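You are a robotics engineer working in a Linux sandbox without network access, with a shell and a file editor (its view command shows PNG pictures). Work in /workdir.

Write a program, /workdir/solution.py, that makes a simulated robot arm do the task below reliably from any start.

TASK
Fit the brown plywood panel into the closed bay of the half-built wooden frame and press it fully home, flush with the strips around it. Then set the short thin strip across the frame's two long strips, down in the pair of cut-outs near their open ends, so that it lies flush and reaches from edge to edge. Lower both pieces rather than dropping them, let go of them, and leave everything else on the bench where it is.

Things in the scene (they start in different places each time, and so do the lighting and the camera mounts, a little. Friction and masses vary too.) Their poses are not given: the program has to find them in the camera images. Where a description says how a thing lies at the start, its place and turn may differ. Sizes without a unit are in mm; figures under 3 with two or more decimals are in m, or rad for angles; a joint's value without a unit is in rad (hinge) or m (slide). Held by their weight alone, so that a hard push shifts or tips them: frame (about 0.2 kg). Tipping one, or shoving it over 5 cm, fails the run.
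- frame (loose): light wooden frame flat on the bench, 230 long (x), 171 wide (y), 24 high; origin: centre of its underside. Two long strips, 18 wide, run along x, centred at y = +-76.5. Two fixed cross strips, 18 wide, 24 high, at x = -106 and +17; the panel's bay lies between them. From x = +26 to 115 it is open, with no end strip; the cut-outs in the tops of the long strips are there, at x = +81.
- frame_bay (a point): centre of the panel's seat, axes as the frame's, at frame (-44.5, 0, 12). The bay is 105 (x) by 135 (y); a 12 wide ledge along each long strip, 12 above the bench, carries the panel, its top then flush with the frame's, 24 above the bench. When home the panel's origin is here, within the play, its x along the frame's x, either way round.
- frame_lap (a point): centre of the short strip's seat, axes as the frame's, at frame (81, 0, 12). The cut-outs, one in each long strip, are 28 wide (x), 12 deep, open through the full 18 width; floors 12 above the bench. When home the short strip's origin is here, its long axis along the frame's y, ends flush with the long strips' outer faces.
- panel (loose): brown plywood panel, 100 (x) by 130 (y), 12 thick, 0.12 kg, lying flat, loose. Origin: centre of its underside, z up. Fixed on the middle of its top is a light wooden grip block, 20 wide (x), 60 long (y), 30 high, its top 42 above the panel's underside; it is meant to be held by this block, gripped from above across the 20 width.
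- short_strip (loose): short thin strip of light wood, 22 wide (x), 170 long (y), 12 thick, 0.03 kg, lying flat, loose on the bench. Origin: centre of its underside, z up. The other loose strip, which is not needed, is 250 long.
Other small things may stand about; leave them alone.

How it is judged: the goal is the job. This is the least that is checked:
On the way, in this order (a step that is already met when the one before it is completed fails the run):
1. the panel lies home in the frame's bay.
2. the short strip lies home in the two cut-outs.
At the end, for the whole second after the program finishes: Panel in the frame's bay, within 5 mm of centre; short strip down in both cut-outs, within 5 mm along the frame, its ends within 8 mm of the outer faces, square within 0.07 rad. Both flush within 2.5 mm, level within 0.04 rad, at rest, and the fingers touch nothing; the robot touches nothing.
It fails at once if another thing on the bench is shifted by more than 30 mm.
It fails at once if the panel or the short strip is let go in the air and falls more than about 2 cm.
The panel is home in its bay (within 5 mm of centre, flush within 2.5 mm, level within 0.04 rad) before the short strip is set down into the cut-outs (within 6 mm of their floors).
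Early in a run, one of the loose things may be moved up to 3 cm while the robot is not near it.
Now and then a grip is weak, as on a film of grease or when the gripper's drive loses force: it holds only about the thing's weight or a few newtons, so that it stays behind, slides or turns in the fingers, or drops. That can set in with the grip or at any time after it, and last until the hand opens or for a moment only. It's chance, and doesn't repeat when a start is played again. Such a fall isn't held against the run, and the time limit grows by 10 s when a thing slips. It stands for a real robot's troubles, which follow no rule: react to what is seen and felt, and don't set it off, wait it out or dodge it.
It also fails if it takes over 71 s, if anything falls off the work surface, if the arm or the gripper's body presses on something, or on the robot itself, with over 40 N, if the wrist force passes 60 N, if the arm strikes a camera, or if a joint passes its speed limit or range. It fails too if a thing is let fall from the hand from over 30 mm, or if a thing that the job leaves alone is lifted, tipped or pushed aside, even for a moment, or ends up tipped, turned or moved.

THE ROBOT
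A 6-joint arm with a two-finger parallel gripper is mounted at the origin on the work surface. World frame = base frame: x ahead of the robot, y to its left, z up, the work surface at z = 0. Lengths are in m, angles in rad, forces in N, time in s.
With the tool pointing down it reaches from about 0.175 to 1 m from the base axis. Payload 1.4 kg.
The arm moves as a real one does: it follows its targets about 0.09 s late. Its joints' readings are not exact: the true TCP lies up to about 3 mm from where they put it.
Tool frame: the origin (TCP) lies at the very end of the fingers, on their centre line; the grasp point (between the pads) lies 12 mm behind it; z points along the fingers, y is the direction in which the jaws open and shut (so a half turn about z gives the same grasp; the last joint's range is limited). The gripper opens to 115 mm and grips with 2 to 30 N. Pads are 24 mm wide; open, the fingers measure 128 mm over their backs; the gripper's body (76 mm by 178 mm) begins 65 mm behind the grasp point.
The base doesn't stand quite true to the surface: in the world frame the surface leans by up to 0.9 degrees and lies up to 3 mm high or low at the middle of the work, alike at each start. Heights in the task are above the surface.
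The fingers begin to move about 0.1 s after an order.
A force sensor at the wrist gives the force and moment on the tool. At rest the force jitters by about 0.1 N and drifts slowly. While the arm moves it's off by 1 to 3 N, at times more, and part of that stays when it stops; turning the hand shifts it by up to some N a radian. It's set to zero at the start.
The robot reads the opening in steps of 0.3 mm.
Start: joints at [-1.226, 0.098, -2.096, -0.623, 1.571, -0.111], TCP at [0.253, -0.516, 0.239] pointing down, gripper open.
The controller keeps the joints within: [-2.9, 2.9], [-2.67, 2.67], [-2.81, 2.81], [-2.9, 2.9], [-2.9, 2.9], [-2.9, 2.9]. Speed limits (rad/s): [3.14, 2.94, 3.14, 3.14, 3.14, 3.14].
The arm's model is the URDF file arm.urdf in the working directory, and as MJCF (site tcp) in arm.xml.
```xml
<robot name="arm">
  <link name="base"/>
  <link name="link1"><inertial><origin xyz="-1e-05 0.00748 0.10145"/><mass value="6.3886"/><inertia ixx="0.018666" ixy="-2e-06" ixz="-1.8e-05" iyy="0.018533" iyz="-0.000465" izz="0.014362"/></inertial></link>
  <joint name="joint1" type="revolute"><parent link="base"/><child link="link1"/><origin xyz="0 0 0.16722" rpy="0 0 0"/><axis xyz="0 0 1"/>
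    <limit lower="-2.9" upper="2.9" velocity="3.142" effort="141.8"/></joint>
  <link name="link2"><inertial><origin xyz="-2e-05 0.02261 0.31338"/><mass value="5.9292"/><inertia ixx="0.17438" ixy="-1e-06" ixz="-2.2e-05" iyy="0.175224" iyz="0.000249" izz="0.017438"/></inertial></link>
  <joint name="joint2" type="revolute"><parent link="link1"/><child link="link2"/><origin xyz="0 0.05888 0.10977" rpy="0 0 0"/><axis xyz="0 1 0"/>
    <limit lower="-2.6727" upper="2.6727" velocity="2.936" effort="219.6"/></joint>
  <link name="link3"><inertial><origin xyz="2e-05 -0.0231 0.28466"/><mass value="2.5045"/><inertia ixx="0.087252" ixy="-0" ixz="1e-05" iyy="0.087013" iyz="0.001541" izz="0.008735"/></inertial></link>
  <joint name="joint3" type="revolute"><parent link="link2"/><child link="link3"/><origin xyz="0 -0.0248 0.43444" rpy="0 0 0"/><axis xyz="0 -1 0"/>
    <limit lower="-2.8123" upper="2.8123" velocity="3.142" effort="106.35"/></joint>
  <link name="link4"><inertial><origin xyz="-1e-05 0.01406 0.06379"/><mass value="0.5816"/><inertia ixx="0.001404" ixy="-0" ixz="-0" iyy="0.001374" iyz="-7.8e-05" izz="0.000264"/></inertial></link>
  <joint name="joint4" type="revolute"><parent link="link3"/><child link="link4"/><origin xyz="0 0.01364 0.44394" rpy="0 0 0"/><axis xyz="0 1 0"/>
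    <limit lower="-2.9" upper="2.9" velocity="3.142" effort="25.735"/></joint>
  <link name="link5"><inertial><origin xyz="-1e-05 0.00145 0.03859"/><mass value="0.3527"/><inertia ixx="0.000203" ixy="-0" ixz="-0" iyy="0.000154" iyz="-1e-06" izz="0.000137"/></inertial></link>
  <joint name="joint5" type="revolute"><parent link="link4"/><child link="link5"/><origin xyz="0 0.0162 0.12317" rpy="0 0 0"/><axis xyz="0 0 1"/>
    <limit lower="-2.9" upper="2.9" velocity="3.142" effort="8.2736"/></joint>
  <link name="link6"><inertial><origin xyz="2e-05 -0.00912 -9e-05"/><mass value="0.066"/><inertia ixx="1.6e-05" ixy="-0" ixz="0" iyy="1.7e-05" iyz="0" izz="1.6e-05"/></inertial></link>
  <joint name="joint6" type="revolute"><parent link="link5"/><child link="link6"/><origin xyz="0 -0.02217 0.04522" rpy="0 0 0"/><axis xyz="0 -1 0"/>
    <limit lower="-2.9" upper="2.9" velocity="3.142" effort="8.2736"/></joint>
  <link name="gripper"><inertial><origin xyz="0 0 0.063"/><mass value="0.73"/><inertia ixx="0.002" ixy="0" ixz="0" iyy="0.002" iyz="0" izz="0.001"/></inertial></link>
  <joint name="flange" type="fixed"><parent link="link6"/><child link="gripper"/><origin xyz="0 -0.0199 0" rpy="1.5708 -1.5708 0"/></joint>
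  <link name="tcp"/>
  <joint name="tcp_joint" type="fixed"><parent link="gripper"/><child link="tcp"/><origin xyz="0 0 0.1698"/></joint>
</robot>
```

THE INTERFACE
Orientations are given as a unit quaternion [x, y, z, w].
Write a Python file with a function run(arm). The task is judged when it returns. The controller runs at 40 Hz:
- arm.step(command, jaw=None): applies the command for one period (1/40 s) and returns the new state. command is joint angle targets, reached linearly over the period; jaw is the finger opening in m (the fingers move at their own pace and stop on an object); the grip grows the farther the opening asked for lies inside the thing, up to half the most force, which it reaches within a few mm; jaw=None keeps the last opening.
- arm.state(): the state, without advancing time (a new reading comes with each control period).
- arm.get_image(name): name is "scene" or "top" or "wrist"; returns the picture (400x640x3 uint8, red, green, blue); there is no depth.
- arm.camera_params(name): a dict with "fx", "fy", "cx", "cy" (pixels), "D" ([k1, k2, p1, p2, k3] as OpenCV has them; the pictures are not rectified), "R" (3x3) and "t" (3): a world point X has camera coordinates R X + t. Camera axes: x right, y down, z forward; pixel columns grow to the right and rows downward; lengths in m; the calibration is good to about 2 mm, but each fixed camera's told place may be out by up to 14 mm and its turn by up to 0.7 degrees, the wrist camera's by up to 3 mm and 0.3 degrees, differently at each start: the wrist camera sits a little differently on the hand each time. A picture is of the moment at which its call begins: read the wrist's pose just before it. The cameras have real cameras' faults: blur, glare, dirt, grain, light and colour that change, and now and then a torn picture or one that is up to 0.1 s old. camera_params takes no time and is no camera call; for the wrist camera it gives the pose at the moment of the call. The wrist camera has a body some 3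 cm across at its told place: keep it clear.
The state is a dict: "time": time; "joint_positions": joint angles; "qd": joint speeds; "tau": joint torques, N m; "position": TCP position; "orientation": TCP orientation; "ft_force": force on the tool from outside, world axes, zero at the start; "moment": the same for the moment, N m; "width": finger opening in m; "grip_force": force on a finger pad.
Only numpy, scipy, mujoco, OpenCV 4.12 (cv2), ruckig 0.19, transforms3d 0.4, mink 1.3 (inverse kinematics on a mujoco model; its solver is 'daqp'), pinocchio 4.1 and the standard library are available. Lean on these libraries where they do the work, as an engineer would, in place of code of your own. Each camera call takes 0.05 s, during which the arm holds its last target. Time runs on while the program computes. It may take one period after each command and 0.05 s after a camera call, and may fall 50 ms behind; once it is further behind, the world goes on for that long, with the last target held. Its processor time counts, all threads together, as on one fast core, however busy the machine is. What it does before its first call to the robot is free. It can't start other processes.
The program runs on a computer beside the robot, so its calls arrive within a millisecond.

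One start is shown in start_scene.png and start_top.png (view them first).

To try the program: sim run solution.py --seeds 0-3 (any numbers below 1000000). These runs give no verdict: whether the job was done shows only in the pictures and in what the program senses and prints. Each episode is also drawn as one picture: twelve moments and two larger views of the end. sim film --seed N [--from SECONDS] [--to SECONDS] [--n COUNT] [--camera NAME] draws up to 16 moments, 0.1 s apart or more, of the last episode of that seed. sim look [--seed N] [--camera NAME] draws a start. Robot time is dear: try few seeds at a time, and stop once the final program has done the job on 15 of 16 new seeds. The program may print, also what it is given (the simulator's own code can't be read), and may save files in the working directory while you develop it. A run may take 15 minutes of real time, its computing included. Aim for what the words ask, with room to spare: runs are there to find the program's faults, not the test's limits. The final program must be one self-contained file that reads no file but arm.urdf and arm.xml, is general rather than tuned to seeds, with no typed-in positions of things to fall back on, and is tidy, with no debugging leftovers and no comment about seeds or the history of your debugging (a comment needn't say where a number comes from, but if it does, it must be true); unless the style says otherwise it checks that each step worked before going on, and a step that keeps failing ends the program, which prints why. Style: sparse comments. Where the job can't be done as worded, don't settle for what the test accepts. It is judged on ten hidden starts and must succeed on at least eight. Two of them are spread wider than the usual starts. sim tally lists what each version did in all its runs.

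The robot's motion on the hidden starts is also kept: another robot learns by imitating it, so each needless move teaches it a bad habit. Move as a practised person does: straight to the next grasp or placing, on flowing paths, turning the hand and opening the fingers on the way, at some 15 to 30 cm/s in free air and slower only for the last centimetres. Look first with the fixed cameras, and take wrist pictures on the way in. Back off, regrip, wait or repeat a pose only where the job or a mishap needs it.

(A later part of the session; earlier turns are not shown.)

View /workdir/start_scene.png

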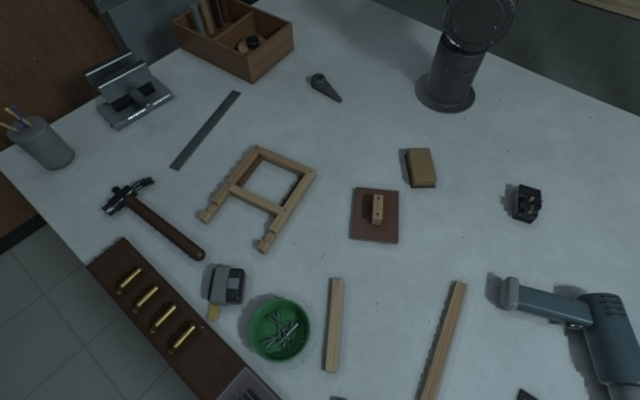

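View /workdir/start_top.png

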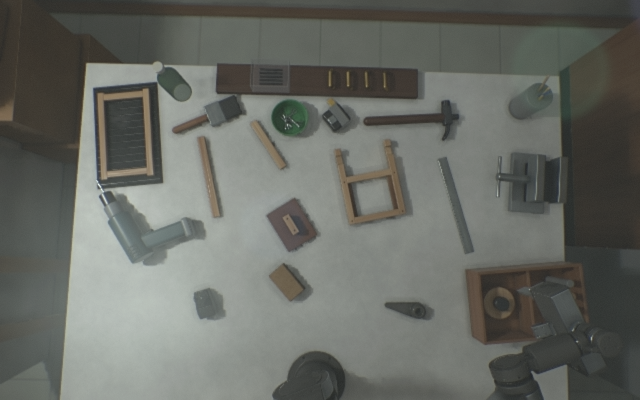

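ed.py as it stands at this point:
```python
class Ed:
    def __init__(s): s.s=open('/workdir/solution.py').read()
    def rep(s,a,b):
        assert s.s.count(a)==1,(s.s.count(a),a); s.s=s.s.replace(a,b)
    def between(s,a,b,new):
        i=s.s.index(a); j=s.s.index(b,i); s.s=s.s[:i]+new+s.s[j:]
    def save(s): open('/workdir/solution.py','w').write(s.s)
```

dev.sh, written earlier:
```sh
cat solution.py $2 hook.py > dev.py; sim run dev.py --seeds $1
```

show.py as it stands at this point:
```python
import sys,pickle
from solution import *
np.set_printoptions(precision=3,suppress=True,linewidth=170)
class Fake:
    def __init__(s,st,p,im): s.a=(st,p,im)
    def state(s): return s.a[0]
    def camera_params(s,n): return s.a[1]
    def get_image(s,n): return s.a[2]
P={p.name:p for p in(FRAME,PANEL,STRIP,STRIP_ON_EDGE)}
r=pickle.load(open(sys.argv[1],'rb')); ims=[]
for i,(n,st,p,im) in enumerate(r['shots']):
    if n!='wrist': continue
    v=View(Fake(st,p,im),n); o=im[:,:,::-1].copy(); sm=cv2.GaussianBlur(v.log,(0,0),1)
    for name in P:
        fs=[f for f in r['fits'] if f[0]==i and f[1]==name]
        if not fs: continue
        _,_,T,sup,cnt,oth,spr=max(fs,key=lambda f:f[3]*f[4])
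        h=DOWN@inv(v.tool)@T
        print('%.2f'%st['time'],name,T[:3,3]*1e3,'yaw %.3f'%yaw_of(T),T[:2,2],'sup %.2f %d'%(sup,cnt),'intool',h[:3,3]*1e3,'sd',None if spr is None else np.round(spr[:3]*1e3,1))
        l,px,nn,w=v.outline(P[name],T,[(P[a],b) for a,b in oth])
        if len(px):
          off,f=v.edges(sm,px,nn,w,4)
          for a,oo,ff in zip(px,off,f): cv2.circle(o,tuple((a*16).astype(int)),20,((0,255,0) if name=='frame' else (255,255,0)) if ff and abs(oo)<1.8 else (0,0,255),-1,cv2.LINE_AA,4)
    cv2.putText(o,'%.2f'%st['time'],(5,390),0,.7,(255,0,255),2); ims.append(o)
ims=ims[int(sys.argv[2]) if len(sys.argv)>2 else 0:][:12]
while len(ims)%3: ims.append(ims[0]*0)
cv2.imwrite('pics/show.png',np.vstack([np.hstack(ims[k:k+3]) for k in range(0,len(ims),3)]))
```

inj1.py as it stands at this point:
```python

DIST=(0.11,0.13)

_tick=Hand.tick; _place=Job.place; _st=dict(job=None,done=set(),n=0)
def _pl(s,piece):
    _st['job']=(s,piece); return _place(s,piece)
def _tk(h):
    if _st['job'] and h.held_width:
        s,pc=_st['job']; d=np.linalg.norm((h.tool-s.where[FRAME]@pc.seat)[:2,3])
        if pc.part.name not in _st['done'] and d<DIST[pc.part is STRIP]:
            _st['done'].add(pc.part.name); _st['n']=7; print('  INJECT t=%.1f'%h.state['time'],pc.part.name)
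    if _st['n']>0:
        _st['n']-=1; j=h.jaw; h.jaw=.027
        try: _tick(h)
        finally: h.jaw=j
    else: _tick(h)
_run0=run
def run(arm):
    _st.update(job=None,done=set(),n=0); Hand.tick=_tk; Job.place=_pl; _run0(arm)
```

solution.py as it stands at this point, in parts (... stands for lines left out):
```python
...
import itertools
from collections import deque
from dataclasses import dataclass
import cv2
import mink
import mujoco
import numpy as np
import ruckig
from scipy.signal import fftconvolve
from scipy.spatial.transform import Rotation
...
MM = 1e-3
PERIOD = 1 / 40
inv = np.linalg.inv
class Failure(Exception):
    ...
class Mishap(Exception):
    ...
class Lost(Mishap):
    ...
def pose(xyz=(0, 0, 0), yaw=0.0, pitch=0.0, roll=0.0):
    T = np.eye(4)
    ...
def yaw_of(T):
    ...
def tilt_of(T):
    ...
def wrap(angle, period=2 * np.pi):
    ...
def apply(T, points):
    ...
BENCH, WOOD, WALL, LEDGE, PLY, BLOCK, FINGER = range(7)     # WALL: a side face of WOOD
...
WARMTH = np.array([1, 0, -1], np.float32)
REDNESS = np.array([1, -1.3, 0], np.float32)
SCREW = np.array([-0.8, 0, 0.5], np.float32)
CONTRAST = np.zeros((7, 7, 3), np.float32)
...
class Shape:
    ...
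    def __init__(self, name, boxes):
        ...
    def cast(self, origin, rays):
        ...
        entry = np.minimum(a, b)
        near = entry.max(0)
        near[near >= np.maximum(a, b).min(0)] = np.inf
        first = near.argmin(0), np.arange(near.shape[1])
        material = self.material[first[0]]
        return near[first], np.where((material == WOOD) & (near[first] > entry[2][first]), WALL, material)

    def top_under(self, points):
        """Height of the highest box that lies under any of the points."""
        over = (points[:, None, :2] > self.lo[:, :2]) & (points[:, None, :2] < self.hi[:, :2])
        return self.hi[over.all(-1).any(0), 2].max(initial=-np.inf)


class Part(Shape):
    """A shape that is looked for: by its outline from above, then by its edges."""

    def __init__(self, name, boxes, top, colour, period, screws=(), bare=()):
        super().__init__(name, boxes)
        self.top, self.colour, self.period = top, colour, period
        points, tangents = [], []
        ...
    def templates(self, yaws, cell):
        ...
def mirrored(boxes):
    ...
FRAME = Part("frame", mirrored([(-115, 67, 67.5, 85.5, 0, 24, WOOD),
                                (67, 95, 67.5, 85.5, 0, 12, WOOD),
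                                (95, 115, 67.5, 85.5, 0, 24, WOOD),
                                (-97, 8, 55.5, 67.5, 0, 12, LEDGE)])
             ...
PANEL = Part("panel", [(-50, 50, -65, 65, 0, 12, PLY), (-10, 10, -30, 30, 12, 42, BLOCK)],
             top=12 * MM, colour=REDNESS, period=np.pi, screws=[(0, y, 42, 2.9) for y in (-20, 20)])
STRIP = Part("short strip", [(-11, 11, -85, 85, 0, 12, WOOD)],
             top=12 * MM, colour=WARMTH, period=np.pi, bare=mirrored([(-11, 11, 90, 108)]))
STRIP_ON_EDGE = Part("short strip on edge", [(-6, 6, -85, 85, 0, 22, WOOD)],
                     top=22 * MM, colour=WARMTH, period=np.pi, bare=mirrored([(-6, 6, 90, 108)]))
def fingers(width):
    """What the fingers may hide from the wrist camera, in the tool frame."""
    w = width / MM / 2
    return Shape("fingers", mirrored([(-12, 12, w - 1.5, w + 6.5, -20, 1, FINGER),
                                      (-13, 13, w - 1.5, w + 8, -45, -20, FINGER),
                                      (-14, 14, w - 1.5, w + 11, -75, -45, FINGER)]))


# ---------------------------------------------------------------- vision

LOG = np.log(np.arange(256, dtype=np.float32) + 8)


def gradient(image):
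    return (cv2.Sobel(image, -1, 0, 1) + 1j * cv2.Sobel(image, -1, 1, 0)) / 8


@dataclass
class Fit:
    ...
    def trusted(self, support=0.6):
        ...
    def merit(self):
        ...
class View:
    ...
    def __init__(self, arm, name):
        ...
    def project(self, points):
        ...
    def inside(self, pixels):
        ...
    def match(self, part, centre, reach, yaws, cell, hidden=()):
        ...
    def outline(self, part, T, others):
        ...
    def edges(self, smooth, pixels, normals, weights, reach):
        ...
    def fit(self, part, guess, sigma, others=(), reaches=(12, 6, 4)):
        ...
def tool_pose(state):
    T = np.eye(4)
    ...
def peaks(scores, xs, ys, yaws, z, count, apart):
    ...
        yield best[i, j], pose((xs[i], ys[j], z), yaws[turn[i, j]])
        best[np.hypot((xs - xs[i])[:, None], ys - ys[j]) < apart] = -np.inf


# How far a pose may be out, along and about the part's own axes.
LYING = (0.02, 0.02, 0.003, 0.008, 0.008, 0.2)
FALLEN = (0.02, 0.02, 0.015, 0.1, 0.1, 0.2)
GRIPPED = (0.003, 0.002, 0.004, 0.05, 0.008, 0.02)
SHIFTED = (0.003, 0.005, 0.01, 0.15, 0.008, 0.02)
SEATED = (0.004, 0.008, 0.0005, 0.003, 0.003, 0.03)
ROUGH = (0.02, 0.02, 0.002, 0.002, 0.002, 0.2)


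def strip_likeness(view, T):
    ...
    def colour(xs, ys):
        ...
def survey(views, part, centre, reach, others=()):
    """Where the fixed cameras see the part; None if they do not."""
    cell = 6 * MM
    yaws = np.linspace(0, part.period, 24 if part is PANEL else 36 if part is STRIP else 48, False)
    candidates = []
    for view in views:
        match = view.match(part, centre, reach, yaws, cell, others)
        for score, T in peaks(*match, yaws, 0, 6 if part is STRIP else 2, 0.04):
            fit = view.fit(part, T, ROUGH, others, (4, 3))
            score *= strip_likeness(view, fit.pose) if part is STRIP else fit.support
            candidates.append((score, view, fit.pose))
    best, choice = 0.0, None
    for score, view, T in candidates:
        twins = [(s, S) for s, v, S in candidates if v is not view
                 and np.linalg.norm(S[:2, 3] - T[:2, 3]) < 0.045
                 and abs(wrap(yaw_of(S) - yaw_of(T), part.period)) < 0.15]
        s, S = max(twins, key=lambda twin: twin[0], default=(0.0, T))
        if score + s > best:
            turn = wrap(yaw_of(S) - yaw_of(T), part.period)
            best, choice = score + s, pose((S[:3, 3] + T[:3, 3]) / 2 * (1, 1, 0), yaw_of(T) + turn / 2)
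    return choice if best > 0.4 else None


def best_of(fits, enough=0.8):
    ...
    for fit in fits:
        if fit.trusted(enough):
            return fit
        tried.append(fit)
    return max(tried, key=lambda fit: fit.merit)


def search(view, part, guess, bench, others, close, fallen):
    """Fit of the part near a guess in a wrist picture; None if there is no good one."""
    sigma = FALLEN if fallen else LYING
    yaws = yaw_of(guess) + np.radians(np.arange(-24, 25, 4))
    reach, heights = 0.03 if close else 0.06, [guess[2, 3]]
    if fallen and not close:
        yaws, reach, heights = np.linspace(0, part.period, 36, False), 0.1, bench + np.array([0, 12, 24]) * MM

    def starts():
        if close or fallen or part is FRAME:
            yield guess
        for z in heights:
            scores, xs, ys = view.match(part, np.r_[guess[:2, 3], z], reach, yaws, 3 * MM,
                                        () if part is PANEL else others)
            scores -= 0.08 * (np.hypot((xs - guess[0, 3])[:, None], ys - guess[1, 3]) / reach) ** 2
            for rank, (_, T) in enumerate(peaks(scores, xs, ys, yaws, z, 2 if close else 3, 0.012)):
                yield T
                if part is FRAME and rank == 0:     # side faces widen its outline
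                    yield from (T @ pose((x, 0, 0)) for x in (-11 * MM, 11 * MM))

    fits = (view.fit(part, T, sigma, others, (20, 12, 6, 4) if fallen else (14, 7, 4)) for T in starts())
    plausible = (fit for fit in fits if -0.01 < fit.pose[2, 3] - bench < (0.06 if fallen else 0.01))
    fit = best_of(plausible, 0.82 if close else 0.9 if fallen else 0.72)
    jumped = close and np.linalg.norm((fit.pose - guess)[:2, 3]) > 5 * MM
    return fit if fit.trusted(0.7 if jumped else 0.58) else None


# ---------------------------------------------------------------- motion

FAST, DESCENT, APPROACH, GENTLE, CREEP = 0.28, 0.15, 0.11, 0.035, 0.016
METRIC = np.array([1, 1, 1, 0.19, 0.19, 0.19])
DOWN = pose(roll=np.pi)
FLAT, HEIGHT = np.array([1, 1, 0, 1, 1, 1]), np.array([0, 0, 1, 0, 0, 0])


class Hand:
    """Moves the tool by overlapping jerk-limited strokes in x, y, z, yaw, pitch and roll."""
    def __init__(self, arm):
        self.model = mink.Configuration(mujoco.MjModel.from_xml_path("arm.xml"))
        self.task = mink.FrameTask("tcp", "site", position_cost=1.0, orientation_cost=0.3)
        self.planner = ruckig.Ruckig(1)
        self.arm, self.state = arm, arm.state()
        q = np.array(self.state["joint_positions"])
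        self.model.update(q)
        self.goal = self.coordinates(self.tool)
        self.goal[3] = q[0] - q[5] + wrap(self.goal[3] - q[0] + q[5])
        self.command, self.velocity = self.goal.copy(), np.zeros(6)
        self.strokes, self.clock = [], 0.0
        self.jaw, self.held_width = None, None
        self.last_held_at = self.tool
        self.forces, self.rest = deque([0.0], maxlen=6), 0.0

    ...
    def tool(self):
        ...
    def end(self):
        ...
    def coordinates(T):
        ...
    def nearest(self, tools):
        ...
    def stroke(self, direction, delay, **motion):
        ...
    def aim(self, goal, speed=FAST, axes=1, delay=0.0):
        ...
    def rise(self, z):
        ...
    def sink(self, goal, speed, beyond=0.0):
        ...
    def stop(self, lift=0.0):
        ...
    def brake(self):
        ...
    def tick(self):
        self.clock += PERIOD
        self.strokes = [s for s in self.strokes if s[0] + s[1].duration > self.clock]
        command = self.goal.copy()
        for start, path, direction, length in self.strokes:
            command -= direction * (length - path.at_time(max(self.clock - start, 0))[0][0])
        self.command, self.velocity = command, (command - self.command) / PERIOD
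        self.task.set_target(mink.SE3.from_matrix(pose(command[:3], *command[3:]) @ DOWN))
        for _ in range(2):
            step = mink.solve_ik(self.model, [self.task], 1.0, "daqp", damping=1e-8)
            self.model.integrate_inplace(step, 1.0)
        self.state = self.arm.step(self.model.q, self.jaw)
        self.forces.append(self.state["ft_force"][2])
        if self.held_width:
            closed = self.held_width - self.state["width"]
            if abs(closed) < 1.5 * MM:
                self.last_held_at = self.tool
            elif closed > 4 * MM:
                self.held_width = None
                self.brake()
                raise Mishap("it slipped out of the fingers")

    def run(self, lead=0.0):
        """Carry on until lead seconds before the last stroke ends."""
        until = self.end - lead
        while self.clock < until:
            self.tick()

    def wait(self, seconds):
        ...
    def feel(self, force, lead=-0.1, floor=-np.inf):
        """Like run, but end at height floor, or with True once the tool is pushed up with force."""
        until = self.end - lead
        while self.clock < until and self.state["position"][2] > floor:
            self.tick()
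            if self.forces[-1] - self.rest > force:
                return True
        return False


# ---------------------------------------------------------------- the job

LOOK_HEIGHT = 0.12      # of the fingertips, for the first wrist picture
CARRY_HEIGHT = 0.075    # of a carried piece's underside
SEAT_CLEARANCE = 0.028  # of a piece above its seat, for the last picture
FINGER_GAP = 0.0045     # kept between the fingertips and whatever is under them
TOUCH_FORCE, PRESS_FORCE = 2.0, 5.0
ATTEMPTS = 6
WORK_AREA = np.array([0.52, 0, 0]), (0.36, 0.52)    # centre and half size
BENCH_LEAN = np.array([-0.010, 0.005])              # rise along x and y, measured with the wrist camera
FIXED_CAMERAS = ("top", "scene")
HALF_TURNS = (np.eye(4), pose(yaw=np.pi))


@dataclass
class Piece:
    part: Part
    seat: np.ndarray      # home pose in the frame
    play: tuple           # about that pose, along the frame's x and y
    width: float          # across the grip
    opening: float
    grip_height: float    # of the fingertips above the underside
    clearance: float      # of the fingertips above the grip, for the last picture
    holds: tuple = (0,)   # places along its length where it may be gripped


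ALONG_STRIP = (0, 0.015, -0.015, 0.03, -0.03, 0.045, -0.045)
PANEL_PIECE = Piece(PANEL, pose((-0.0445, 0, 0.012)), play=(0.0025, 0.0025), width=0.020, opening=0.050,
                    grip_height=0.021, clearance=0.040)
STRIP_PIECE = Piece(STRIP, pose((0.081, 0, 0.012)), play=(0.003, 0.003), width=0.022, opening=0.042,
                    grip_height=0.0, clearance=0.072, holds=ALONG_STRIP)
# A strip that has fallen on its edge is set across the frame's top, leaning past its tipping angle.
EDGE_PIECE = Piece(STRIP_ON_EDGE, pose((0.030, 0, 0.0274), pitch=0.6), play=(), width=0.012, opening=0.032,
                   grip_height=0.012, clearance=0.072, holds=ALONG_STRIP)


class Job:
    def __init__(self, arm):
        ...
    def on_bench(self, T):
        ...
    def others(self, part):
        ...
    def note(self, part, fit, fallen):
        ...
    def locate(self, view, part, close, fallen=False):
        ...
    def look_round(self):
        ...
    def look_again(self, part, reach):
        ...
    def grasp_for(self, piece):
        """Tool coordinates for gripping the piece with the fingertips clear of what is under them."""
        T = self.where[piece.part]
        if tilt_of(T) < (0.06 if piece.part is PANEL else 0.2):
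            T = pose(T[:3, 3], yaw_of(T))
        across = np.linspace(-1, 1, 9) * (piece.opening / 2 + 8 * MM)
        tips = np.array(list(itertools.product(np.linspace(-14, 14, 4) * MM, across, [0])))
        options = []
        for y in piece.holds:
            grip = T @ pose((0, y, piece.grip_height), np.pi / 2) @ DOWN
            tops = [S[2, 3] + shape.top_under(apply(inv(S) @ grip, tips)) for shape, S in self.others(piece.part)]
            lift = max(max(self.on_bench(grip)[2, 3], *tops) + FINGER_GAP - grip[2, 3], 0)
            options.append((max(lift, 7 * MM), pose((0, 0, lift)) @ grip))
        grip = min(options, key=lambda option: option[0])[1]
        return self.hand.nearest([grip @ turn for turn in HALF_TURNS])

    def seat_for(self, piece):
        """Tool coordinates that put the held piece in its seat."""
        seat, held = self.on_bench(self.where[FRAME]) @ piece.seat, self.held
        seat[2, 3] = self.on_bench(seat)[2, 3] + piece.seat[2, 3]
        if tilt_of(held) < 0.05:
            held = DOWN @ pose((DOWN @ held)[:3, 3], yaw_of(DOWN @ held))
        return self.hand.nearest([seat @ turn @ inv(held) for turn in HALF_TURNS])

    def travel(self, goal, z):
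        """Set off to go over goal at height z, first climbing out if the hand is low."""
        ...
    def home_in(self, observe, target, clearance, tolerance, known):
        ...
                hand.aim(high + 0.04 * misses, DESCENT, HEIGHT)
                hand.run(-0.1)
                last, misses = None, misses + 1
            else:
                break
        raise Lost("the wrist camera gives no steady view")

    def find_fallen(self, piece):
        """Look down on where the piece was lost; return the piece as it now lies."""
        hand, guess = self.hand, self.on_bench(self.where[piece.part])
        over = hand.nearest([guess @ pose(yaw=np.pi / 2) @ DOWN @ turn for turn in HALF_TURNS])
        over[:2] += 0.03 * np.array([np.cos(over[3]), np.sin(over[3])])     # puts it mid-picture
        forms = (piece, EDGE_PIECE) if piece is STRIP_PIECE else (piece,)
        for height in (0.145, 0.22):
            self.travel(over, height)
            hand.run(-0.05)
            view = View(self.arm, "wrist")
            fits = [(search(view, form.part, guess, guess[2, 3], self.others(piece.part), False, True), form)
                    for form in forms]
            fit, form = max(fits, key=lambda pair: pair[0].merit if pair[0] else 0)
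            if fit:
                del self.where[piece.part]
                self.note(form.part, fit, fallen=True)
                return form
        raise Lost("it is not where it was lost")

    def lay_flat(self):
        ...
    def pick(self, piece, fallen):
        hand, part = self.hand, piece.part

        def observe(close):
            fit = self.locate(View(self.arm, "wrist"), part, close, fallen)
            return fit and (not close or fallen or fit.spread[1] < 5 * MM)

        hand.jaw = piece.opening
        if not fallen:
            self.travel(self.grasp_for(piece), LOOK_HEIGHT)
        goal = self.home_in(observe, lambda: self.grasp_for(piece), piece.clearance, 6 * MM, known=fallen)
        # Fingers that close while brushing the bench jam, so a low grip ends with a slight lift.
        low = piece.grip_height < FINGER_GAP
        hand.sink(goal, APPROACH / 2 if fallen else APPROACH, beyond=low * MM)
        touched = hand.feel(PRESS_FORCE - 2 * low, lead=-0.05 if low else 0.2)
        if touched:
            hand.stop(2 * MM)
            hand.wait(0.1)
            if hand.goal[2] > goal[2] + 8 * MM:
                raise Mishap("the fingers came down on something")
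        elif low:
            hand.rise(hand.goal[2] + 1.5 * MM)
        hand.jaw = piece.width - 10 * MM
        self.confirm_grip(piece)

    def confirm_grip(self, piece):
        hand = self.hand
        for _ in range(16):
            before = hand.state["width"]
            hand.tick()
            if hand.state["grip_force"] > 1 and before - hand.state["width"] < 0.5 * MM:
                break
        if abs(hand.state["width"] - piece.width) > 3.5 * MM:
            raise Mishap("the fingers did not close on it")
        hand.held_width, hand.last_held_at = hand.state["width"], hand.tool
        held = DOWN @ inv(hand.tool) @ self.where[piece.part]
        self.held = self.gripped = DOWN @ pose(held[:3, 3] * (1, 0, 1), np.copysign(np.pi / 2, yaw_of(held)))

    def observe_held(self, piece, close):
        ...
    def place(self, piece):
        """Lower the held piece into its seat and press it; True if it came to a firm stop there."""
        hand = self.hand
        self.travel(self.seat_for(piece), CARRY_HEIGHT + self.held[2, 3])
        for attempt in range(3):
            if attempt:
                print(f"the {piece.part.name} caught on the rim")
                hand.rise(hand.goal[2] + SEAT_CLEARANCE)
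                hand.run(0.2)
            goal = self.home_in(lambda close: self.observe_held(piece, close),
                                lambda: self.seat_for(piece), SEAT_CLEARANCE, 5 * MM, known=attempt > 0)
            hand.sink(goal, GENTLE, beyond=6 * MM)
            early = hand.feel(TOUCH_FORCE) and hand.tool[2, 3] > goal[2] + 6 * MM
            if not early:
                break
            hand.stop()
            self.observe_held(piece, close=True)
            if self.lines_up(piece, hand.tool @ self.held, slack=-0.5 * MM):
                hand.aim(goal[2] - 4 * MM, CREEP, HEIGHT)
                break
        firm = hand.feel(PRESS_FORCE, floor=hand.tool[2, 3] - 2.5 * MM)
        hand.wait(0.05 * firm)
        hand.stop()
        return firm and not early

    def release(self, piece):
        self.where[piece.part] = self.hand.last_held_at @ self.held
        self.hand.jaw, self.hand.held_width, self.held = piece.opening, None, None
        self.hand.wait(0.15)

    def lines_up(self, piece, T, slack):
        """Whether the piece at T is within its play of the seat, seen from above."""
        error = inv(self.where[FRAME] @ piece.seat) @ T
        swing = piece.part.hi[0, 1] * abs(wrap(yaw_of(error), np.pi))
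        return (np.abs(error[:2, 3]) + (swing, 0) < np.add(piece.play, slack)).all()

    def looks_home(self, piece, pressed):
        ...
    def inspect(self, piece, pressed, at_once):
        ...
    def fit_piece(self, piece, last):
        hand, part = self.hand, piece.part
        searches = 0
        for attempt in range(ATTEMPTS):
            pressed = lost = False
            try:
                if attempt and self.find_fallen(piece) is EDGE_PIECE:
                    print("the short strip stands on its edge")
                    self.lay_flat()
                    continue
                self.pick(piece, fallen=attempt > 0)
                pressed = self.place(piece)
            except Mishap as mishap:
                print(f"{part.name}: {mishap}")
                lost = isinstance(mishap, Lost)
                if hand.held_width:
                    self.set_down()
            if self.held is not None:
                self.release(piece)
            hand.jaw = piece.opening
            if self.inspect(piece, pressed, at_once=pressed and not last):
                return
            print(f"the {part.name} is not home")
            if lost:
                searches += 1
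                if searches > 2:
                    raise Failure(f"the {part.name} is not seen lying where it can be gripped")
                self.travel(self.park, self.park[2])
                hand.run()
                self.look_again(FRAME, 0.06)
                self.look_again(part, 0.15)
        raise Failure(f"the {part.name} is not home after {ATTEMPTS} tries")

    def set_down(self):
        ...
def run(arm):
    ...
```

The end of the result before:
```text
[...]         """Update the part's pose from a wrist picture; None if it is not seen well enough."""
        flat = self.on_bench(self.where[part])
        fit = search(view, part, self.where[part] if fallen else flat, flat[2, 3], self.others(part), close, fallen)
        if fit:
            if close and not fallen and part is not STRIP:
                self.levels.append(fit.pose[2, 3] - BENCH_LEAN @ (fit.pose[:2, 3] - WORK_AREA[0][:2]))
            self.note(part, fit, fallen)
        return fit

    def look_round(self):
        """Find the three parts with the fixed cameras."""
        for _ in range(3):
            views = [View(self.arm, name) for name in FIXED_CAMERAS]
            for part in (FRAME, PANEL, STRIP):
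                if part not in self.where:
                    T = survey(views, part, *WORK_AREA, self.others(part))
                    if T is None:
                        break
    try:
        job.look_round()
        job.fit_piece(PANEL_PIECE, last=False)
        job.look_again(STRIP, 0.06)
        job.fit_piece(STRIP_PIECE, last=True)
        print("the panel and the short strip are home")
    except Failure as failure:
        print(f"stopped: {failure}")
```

```bash
cd /workdir && cp solution.py data/solution_v13.py && python - <<'E'
import pickle,glob,numpy as np,os
for f in sorted(glob.glob('data/r_*.pkl'),key=os.path.getmtime)[-22:]:
    r=pickle.load(open(f,'rb')); out=[];cur=[]
    for q,j,s in r['steps']:
        if j is not None and j<0.015 and s['grip_force']>1: cur.append(s['width']*1e3)
        elif cur:
            if len(cur)>6: out.append('%.1f/%.1f-%.1f'%(cur[2],min(cur[3:]),max(cur[3:])))
            cur=[]
    print(f,out)
E
cat bench.py
```

```text
data/r_1185960895.pkl ['20.0/20.0-20.0', '21.8/21.8-21.8']
data/r_1186583471.pkl ['20.0/20.0-20.0', '21.8/21.8-21.8']
data/r_1187929124.pkl ['20.0/20.0-20.0', '21.8/21.8-21.8']
data/r_1192011180.pkl ['20.0/20.0-20.2', '21.8/21.8-21.8']
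data/r_1323567723.pkl ['20.0/20.0-20.0', '21.8/21.8-21.8']
data/r_1324645338.pkl ['20.0/20.0-20.2', '21.8/21.8-21.8']
data/r_1327916959.pkl ['20.0/20.0-20.0', '21.8/21.8-22.1']
data/r_1345154974.pkl ['20.0/20.0-20.0', '21.8/21.8-22.1', '20.7/20.2-20.7']
data/r_1350580374.pkl ['20.0/20.0-20.0', '21.8/21.8-21.8']
data/r_1356494588.pkl ['20.0/20.0-20.0', '21.8/21.8-21.8']
data/r_1498757208.pkl ['20.0/20.0-20.0', '20.0/20.0-20.2', '21.8/21.8-21.8', '21.8/21.8-21.8']
data/r_1516957763.pkl ['20.0/20.0-20.0', '20.0/20.0-20.2', '21.8/21.8-21.8']
data/r_1560683720.pkl ['20.0/20.0-20.0', '20.0/20.0-20.0', '21.8/21.8-21.8']
data/r_1562804511.pkl ['20.0/20.0-20.0', '20.0/20.0-20.0', '21.8/21.8-21.8']
data/r_1616478778.pkl ['20.0/20.0-20.0', '20.0/20.0-20.0', '21.8/21.8-21.8', '21.8/21.8-21.8']
data/r_1775585275.pkl ['20.0/20.0-20.0', '20.0/20.0-20.2', '21.8/21.8-21.8', '22.1/21.8-22.1']
data/r_1824364892.pkl ['20.0/20.0-20.0', '20.0/20.0-20.0', '21.8/21.8-21.8']
data/r_1906877699.pkl ['20.0/20.0-20.0', '21.8/21.8-21.8']
data/r_1911918423.pkl ['20.0/20.0-20.0', '21.8/21.8-21.8']
data/r_2092080938.pkl ['20.0/20.0-20.0', '21.8/21.8-21.8', '20.5/15.7-20.0', '23.4/23.4-23.4']
data/r_2103563925.pkl ['20.0/20.0-20.0', '21.8/21.8-21.8', '20.2/20.2-20.2', '12.0/12.0-12.0', '21.8/21.8-21.8']
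data/r_2186056989.pkl ['20.0/20.0-20.0', '20.0/20.0-20.0', '21.8/21.8-21.8', '12.0/12.0-12.0', '21.8/21.8-21.8']
import sys,pickle,glob,time
from solution import *
from multiprocessing import Pool
np.set_printoptions(precision=1,suppress=True,linewidth=190)
class Fake:
    def __init__(s,st,p,im): s.a=(st,p,im)
    def state(s): return s.a[0]
    def camera_params(s,n): return s.a[1]
    def get_image(s,n): return s.a[2]
P={p.name:p for p in(FRAME,PANEL,STRIP)}
def one(fn):
  rng=np.random.default_rng(0); r=pickle.load(open(fn,'rb')); out=[]
  for i,(n,st,p,im) in enumerate(r['shots']):
    if n!='wrist' or st['position'][2]<.065: continue
    b={}
    for f in sorted([f for f in r['fits'] if f[0]==i],key=lambda f:f[3]*f[4]): b[f[1]]=f
    f=b.get('frame') or list(b.values())[0]
    if f[3]<.72 or f[2][2,3]>.006 or (f[1]!='frame' and st['position'][2]<.1): continue
    v=View(Fake(st,p,im),n); oth=[(P[a],T) for a,T in f[5]]; T=f[2]
    for k in range(4):
        a=rng.uniform(0,7); d=rng.uniform(0,.042); g=pose((T[0,3]+d*np.cos(a),T[1,3]+d*np.sin(a),0),yaw_of(T)+rng.uniform(-.15,.15))
        t=time.time(); s=search(v,P[f[1]],g,oth); t=time.time()-t
        e=None if s is None else (inv(T)@s.pose)[:2,3]*1e3
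        out.append((f[1],'none' if s is None else 'ok' if np.abs(e).max()<4 else 'WRONG',t))
        if out[-1][1]!='ok': print(fn,'%.2f'%st['time'],f[1],e,s and round(s.support,2),'true %.2f'%f[3])
  return out
if __name__=='__main__':
  from collections import Counter
  o=sum(Pool(4).map(one,sorted(glob.glob('data/r_*'))),[]); print(Counter(x[:2] for x in o),np.percentile([x[2] for x in o],[50,90,100])*1e3)
```

```bash
cd /workdir && cat > p.py <<'E'
from ed import Ed
e=Ed()
e.between('    def top_under(self, points):','class Part(Shape)','''    def tops_under(self, points):
        """Height of the highest box that lies under each of the points."""
        over = (points[:, None, :2] > self.lo[:, :2]) & (points[:, None, :2] < self.hi[:, :2])
        return np.where(over.all(-1), self.hi[:, 2], -np.inf).max(1)


''')
e.rep('''

# ---------------------------------------------------------------- vision
''','''

def ground(points, bench, others):
    """Height of the bench, or of the part that stands on it, under each of the points."""
    tops = [T[2, 3] + shape.tops_under(apply(inv(T), points)) for shape, T in others]
    return np.max([np.full(len(points), bench), *tops], axis=0)


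def resting(T, bench, others):
    """The pose in which a strip at T's place and turn lies on the ground under it."""
    flat = pose((*T[:2, 3], bench), yaw_of(T))
    arms = np.linspace(3, 85, 20) * MM
    back, front = (ground(apply(flat, np.outer(end * arms, (0, 1, 0))), bench, others) for end in (-1, 1))
    slopes = (front - back[:, None]) / (arms + arms[:, None])
    middles = front - slopes * arms
    highest = middles.argmax()
    return pose((*T[:2, 3], middles.flat[highest]), yaw_of(T), roll=np.arctan(slopes.flat[highest]))


# ---------------------------------------------------------------- vision
''')
e.rep('''GRIPPED = (''','''RESTING = (0.02, 0.02, 0.001, 0.01, 0.005, 0.2)
GRIPPED = (''')
e.between('def search(view','# ---------------------------------------------------------------- motion','''def candidates(view, part, centre, reach, yaws, count, others):
    """Poses round centre at which the part's outline matches the picture, best first."""
    scores, xs, ys = view.match(part, centre, reach, yaws, 3 * MM, () if part is PANEL else others)
    scores -= 0.08 * (np.hypot((xs - centre[0])[:, None], ys - centre[1]) / reach) ** 2
    for rank, (_, T) in enumerate(peaks(scores, xs, ys, yaws, centre[2], count, 0.012)):
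        yield T
        if part is FRAME and rank == 0:     # side faces widen its outline
            yield from (T @ pose((x, 0, 0)) for x in (-11 * MM, 11 * MM))


def search(view, part, guess, bench, others, close, fallen):
    """Fit of the part near a guess in a wrist picture; None if there is no good one."""
    yaws = yaw_of(guess) + np.radians(np.arange(-24, 25, 4))
    reach, heights = 0.03 if close else 0.06, [guess[2, 3]]
    if fallen and not close:
        yaws, reach, heights = np.linspace(0, part.period, 36, False), 0.1, bench + np.array([0, 12, 24]) * MM

    def starts():
        if close or fallen or part is FRAME:
            yield guess
        for z in heights:
            yield from candidates(view, part, np.r_[guess[:2, 3], z], reach, yaws, 2 if close else 3, others)

    def fits(T):
        if not fallen:
            yield view.fit(part, T, LYING, others, (14, 7, 4))
        elif part is PANEL:
            yield view.fit(part, T, FALLEN, others, (20, 12, 6, 4))
        else:
            for form in (STRIP, STRIP_ON_EDGE):
                rough = view.fit(form, resting(T, bench, others), RESTING, others, (20, 12))
                yield view.fit(form, resting(rough.pose, bench, others), RESTING, others, (10, 6, 4))

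    plausible = (fit for T in starts() for fit in fits(T)
                 if -0.01 < fit.pose[2, 3] - bench < (0.06 if fallen else 0.01))
    fit = best_of(plausible, 0.82 if close else 0.9 if fallen else 0.72)
    jumped = close and np.linalg.norm((fit.pose - guess)[:2, 3]) > 5 * MM
    return fit if fit.trusted(0.7 if jumped else 0.58) else None


''')
e.rep('''    candidates = []
    for view in views:''','''    sightings = []
    for view in views:''')
e.rep('candidates.append((score','sightings.append((score')
e.rep('for score, view, T in candidates:','for score, view, T in sightings:')
e.rep('for s, v, S in candidates if','for s, v, S in sightings if')
e.rep('''        self.jaw, self.held_width = None, None
''','''        self.jaw, self.holding = None, False
''')
e.between('''        self.state = self.arm.step''','    def run(self, lead','''        before, self.state = self.state["width"], self.arm.step(self.model.q, self.jaw)
        self.forces.append(self.state["ft_force"][2])
        self.closing = before - self.state["width"] > 0.5 * MM
        if self.holding and self.state["width"] < EMPTY:
            self.holding = False
            self.brake()
            raise Mishap("it slipped out of the fingers")
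        if self.holding and not self.closing:
            self.last_held_at = self.tool

''')
e.rep('self.jaw, self.holding = None, False','self.jaw, self.holding, self.closing = None, False, False')
e.rep('''METRIC = np''','''SHUT, EMPTY = 0.005, 0.009      # the opening asked for to grip, and the least with something held
METRIC = np''')
e.between('# A strip that has fallen on its edge','class Job','''# Where on the frame's top a strip is let go to fall flat: if on its edge, leaning past its tipping angle.
ACROSS, TIPPING = pose((0.050, 0, 0.024)), pose((0.030, 0, 0.0274), pitch=0.6)


''')
e.rep('''            tops = [S[2, 3] + shape.top_under(apply(inv(S) @ grip, tips)) for shape, S in self.others(piece.part)]
            lift = max(max(self.on_bench(grip)[2, 3], *tops) + FINGER_GAP - grip[2, 3], 0)
''','''            tops = ground(apply(grip, tips), self.on_bench(grip)[2, 3], self.others(piece.part))
            lift = max(tops.max() + FINGER_GAP - grip[2, 3], 0)
''')
e.rep('''    def seat_for(self, piece):
        """Tool coordinates that put the held piece in its seat."""
        seat, held = self.on_bench(self.where[FRAME]) @ piece.seat, self.held
        seat[2, 3] = self.on_bench(seat)[2, 3] + piece.seat[2, 3]
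''','''    def tool_for(self, place):
        """Tool coordinates that put the held piece at a place given in the frame's axes."""
        seat, held = self.on_bench(self.where[FRAME]) @ place, self.held
        seat[2, 3] = self.on_bench(seat)[2, 3] + place[2, 3]
''')
e.rep('self.travel(self.seat_for(piece), CARRY','self.travel(self.tool_for(piece.seat), CARRY')
e.rep('lambda: self.seat_for(piece), SEAT','lambda: self.tool_for(piece.seat), SEAT')
e.between('    def find_fallen','    def pick','''    def find_fallen(self, part):
        """Look down on where the part was lost."""
        hand, guess = self.hand, self.on_bench(self.where[part])
        over = hand.nearest([guess @ pose(yaw=np.pi / 2) @ DOWN @ turn for turn in HALF_TURNS])
        over[:2] += 0.03 * np.array([np.cos(over[3]), np.sin(over[3])])     # puts it mid-picture
        for height in (0.145, 0.22):
            self.travel(over, height)
            hand.run(-0.05)
            if self.locate(View(self.arm, "wrist"), part, close=False, fallen=True):
                return
        raise Lost("it is not where it was lost")

    def lay_flat(self):
        """Set the strip, gripped on its edge or askew, across the frame's top and let it tip over."""
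        hand = self.hand
        goal = self.tool_for(TIPPING if hand.state["width"] < 16 * MM else ACROSS)
        self.travel(goal, goal[2] + 0.06)
        hand.run(0.2)
        hand.sink(goal, APPROACH, beyond=8 * MM)
        hand.feel(TOUCH_FORCE)
        hand.stop()
        self.release(STRIP, opening=0.032)
        self.where[STRIP] = self.where[FRAME] @ ACROSS
        hand.aim(hand.goal - 0.05 * np.r_[hand.tool[:3, 2], 0, 0, 0], DESCENT)
        hand.run(0.3)

''')
e.between('''        hand.jaw = piece.width - 10''','        held = DOWN @ inv(hand.tool)','''        self.grip(piece)

    def grip(self, piece):
        hand = self.hand
        hand.jaw = SHUT
        for _ in range(20):
            hand.tick()
            if hand.state["grip_force"] > 1 and not hand.closing:
                break
        if not EMPTY < hand.state["width"] < piece.width + 5 * MM:
            raise Mishap("the fingers did not close on it")
        hand.holding, hand.last_held_at = True, hand.tool
''')
e.between('    def release','    def lines_up','''    def release(self, part, opening):
        self.where[part] = self.hand.last_held_at @ self.held
        self.hand.jaw, self.hand.holding, self.held = opening, False, None
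        self.hand.wait(0.15)

''')
e.rep('''                if attempt and self.find_fallen(piece) is EDGE_PIECE:
                    print("the short strip stands on its edge")
                    self.lay_flat()
                    continue
                self.pick(piece, fallen=attempt > 0)
''','''                if attempt:
                    self.find_fallen(part)
                self.pick(piece, fallen=attempt > 0)
                if attempt and part is STRIP and abs(hand.state["width"] - piece.width) > 0.9 * MM:
                    print("the short strip did not lie flat")
                    self.lay_flat()
                    continue
''')
e.rep('if hand.held_width:','if hand.holding:')
e.rep('self.release(piece)','self.release(part, piece.opening)')
e.save()
E
python p.py && grep -n "held_width\|seat_for\|top_under\|EDGE_PIECE" solution.py; sed -i 's/held_width/holding/g' hook.py inj.py
cat > fb.py <<'E'
import sys,pickle,time
from solution import *
np.set_printoptions(precision=1,suppress=True,linewidth=190)
class Fake:
    def __init__(s,st,p,im): s.a=(st,p,im)
    def state(s): return s.a[0]
    def camera_params(s,n): return s.a[1]
    def get_image(s,n): return s.a[2]
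P={p.name:p for p in(FRAME,PANEL,STRIP,STRIP_ON_EDGE)}
ims=[]
f0=View.fit
def fit(s,part,*a):
    r=f0(s,part,*a); r.part=part; return r
View.fit=fit
for fn in sys.argv[1:]:
  r=pickle.load(open('data/r_%s.pkl'%fn,'rb'))
  for i,(n,st,p,im) in enumerate(r['shots']):
    fs=[f for f in r['fits'] if f[0]==i and f[1]==STRIP_ON_EDGE.name]
    if not fs or st['position'][2]<.135: continue
    oth=[(P[a],T) for a,T in fs[0][5] if 'strip' not in a]; F=dict(oth)[FRAME]
    v=View(Fake(st,p,im),n); g=fs[0][2]; g=pose((*g[:2,3],F[2,3]),yaw_of(g))
    t=time.time(); s=search(v,STRIP,g,F[2,3],oth,False,True); t=time.time()-t
    o=im[:,:,::-1].copy()
    if s:
        E=inv(F)@s.pose; print(fn,'%.1f'%st['time'],s.part.name,E[:3,3]*1e3,'yaw %.2f tilt %.2f'%(yaw_of(E),tilt_of(E)),'%.2f'%s.support,s.count,s.spread[:3]*1e3,'%.2fs'%t)
        for a in v.outline(s.part,s.pose,oth)[1]: cv2.circle(o,tuple((a*16).astype(int)),20,(255,255,0),-1,cv2.LINE_AA,4)
    else: print(fn,st['time'],None)
    ims.append(o)
ims=ims[:12]
while len(ims)%3: ims.append(ims[0]*0)
cv2.imwrite('pics/show.png',np.vstack([np.hstack(ims[k:k+3]) for k in range(0,len(ims),3)]))
E
python fb.py 2103563925 2092080938 2186056989
```

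View /workdir/pics/show.png

```text
2103563925 17.9 short strip [89.   5.9 12.5] yaw -0.00 tilt 0.01 0.95 75 [0.2 0.6 1. ] 0.03s
2103563925 26.6 short strip on edge [73.3  2.  12.5] yaw -0.00 tilt 0.01 0.87 68 [0.2 0.5 1. ] 0.78s
2103563925 34.7 short strip [47.7  5.  24.4] yaw 3.13 tilt 0.01 0.89 56 [0.2 0.5 1. ] 0.72s
2103563925 38.2 short strip [47.2  6.4 24.3] yaw 3.13 tilt 0.01 0.96 54 [ 0.2 20.   1. ] 0.02s
2103563925 45.5 short strip [48.5  0.5 24. ] yaw 3.13 tilt 0.00 0.93 63 [0.2 1.1 1. ] 0.38s
2092080938 18.1 short strip [88.5 11.4 12.1] yaw 0.01 tilt 0.00 0.91 68 [0.2 1.6 1. ] 0.48s
2092080938 22.4 short strip [87.3  8.8 12.1] yaw -3.13 tilt 0.00 0.92 60 [ 0.2 19.9  1. ] 0.03s
2092080938 28.1 short strip [85.5 10.2 12.7] yaw 0.00 tilt 0.01 0.88 65 [0.2 1.4 1. ] 0.74s
2092080938 34.1 short strip [85.2 10.3 12.7] yaw 0.00 tilt 0.01 0.88 66 [0.2 1.4 1. ] 0.58s
2186056989 21.6 short strip on edge [77.3 63.8 11. ] yaw 0.04 tilt 0.12 0.96 76 [0.2 0.6 1. ] 0.12s
2186056989 29.5 short strip [49.6  0.2 24.1] yaw -0.01 tilt 0.00 0.97 67 [0.2 1.1 1. ] 0.12s
2186056989 33.4 short strip [50.8 -0.3 24.1] yaw -0.01 tilt 0.00 1.00 57 [0.3 1.1 1. ] 0.10s
2186056989 35.8 short strip [50.5 -2.4 24.1] yaw -0.01 tilt 0.00 1.00 63 [0.2 0.4 1. ] 0.02s
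2186056989 36.6 short strip [50.7 -1.4 24.1] yaw -0.01 tilt 0.00 0.98 64 [0.2 0.4 1. ] 0.02s
2186056989 36.6 short strip [50.7 -1.4 24.1] yaw -0.01 tilt 0.00 0.98 64 [0.2 0.4 1. ] 0.02s
2186056989 37.4 short strip [50.4 -1.2 24. ] yaw -0.01 tilt 0.00 0.94 64 [0.3 0.4 1. ] 0.02s
2186056989 45.8 short strip [50.6 -8.3 24. ] yaw 0.00 tilt 0.00 0.90 63 [0.2 0.5 1. ] 0.70s
2186056989 49.4 short strip [48.2 -8.6 24. ] yaw -0.01 tilt 0.00 0.90 62 [0.2 0.5 1. ] 0.71s
```

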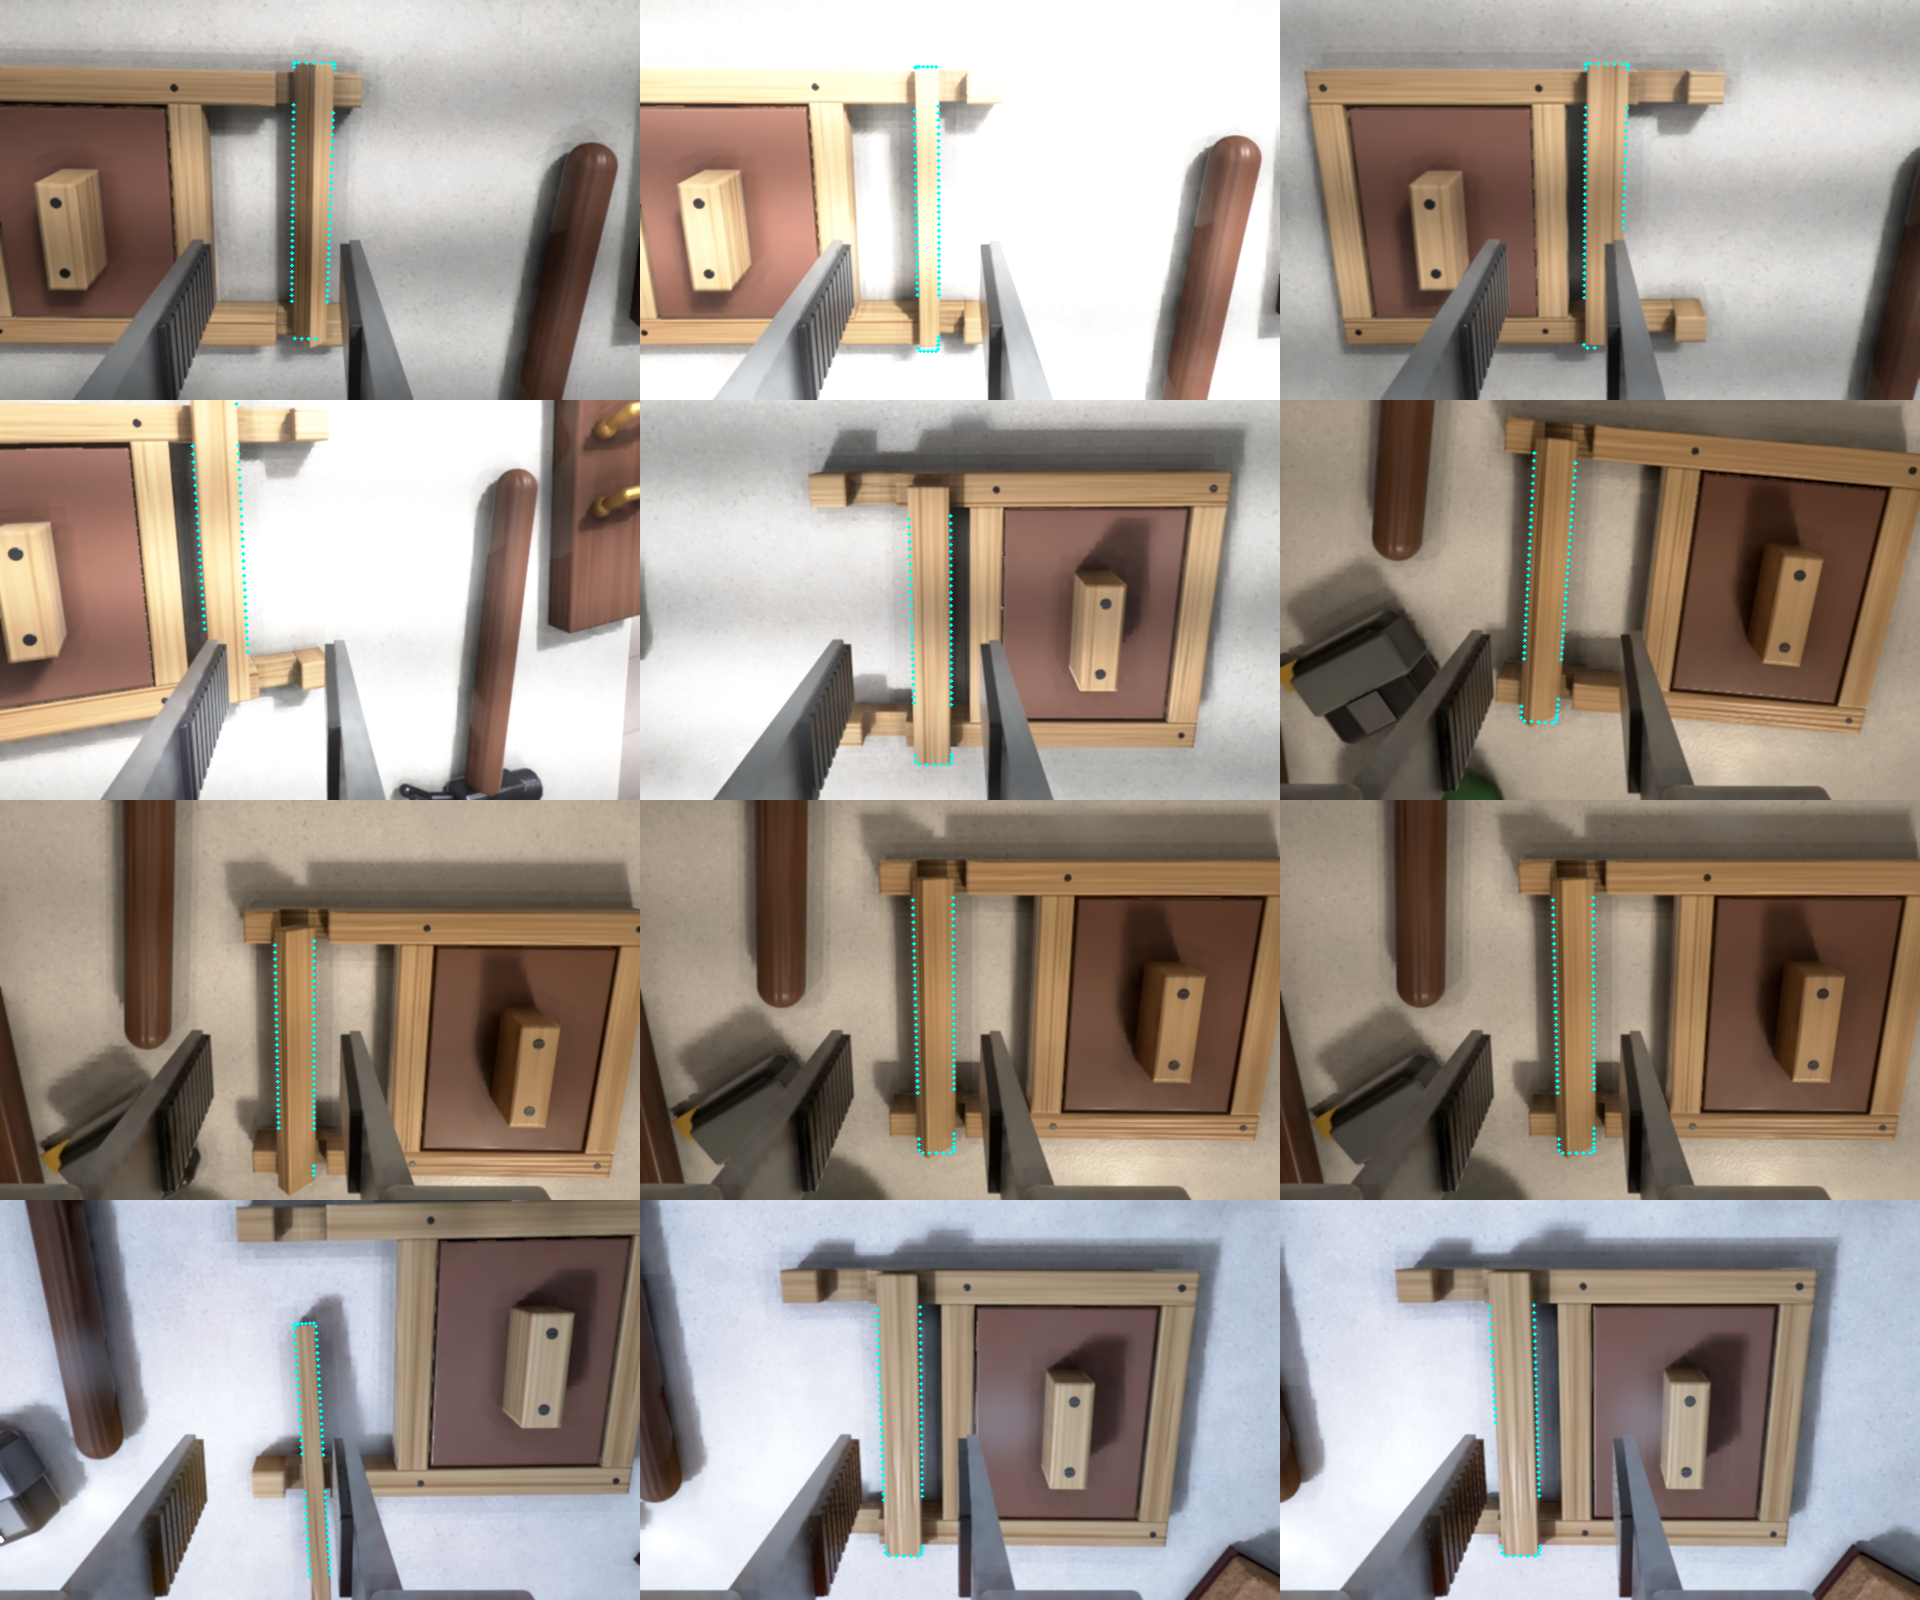

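```bash
cd /workdir && sed -i 's/0.82 if close else 0.9 if fallen else 0.72/0.82 if close or fallen else 0.72/' solution.py && (echo; echo "DIST=(0,0.06)"; cat inj.py) > inj1.py && bash dev.sh 16-17 inj1.py;  (echo; echo "DIST=(0.11,0.13)"; cat inj.py) > inj1.py && bash dev.sh 15 inj1.py
```

```text
seed 16: ran (26.01 s, 0.43 s of it while the program computed)
  peaks (forces smoothed over 0.04 s; joint_speed as a share of its limit): {'wrist_N': 8.85, 'joint_speed': 0.5}
  printed:
      t=9.4 feel True z-goal 1.6 grip 15.0
      t=9.4 feel True z-goal 0.6 grip 15.1
      t=9.7 panel err [ 0.6 -0.6  0.1] yaw -0.001 True ['1.00', '1.00']
      INJECT t=15.3 short strip
    short strip: it slipped out of the fingers
      t=16.9 short strip err [7.  0.7 0. ] yaw 0.001 False ['0.89', '0.91']
      t=16.9 short strip err [7.  0.7 0. ] yaw 0.000 False ['0.92', '0.91']
    the short strip is not home
      t=23.3 feel True z-goal -0.9 grip 15.0
      t=23.3 feel True z-goal -1.0 grip 15.0
      t=24.7 short strip err [3.8 0.3 0. ] yaw -0.000 True ['0.93', '0.95']
    the panel and the short strip are home
    data/r_2377243529.pkl
seed 17: ran (35.33 s, 0.56 s of it while the program computed)
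  peaks (forces smoothed over 0.04 s; joint_speed as a share of its limit): {'wrist_N': 6.73, 'joint_speed': 0.48}
  printed:
      t=9.6 feel True z-goal 0.4 grip 15.0
      t=9.7 feel True z-goal 0.0 grip 15.0
      t=9.9 panel err [ 0.5 -0.5 -0.3] yaw -0.013 True ['0.62', '0.88']
      INJECT t=16.5 short strip
    short strip: it slipped out of the fingers
    the short strip is not home
    the short strip did not lie flat
      t=25.1 feel True z-goal 0.2 grip 15.0
      t=32.7 feel True z-goal -0.2 grip 15.0
      t=32.7 feel True z-goal -0.2 grip 15.0
      t=34.0 short strip err [ 0.7 -1.1 -0. ] yaw 0.003 True ['0.92', '0.94']
    the panel and the short strip are home
    data/r_2388080289.pkl
seed 16 drawn, picture: /workdir/pics/film_44_16.png
seed 17 drawn, picture: /workdir/pics/film_44_17.png
2 run
seed 15: ran (45.88 s, 0.73 s of it while the program computed)
  peaks (forces smoothed over 0.04 s; joint_speed as a share of its limit): {'wrist_N': 12.93, 'joint_speed': 0.43}
  printed:
      INJECT t=6.9 panel
    panel: it slipped out of the fingers
    the panel is not home
      t=13.5 feel True z-goal 0.5 grip 15.0
      t=13.5 feel True z-goal -0.1 grip 15.0
      t=13.8 panel err [0.5 0.2 0.2] yaw -0.009 True ['0.81', '0.81']
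      INJECT t=20.3 short strip
    short strip: it slipped out of the fingers
    the short strip is not home
    the short strip did not lie flat
      t=27.1 feel True z-goal 6.0 grip 15.0
    the short strip did not lie flat
      t=35.5 feel True z-goal -0.7 grip 15.0
      t=43.2 feel True z-goal -2.3 grip 15.0
      t=43.2 feel True z-goal -2.3 grip 15.1
      t=44.6 short strip err [ 0.9 -1.  -0.1] yaw 0.000 True ['0.97', '0.99']
    the panel and the short strip are home
    data/r_2454313778.pkl
seed 15 drawn, picture: /workdir/pics/film_45_15.png
1 run
```

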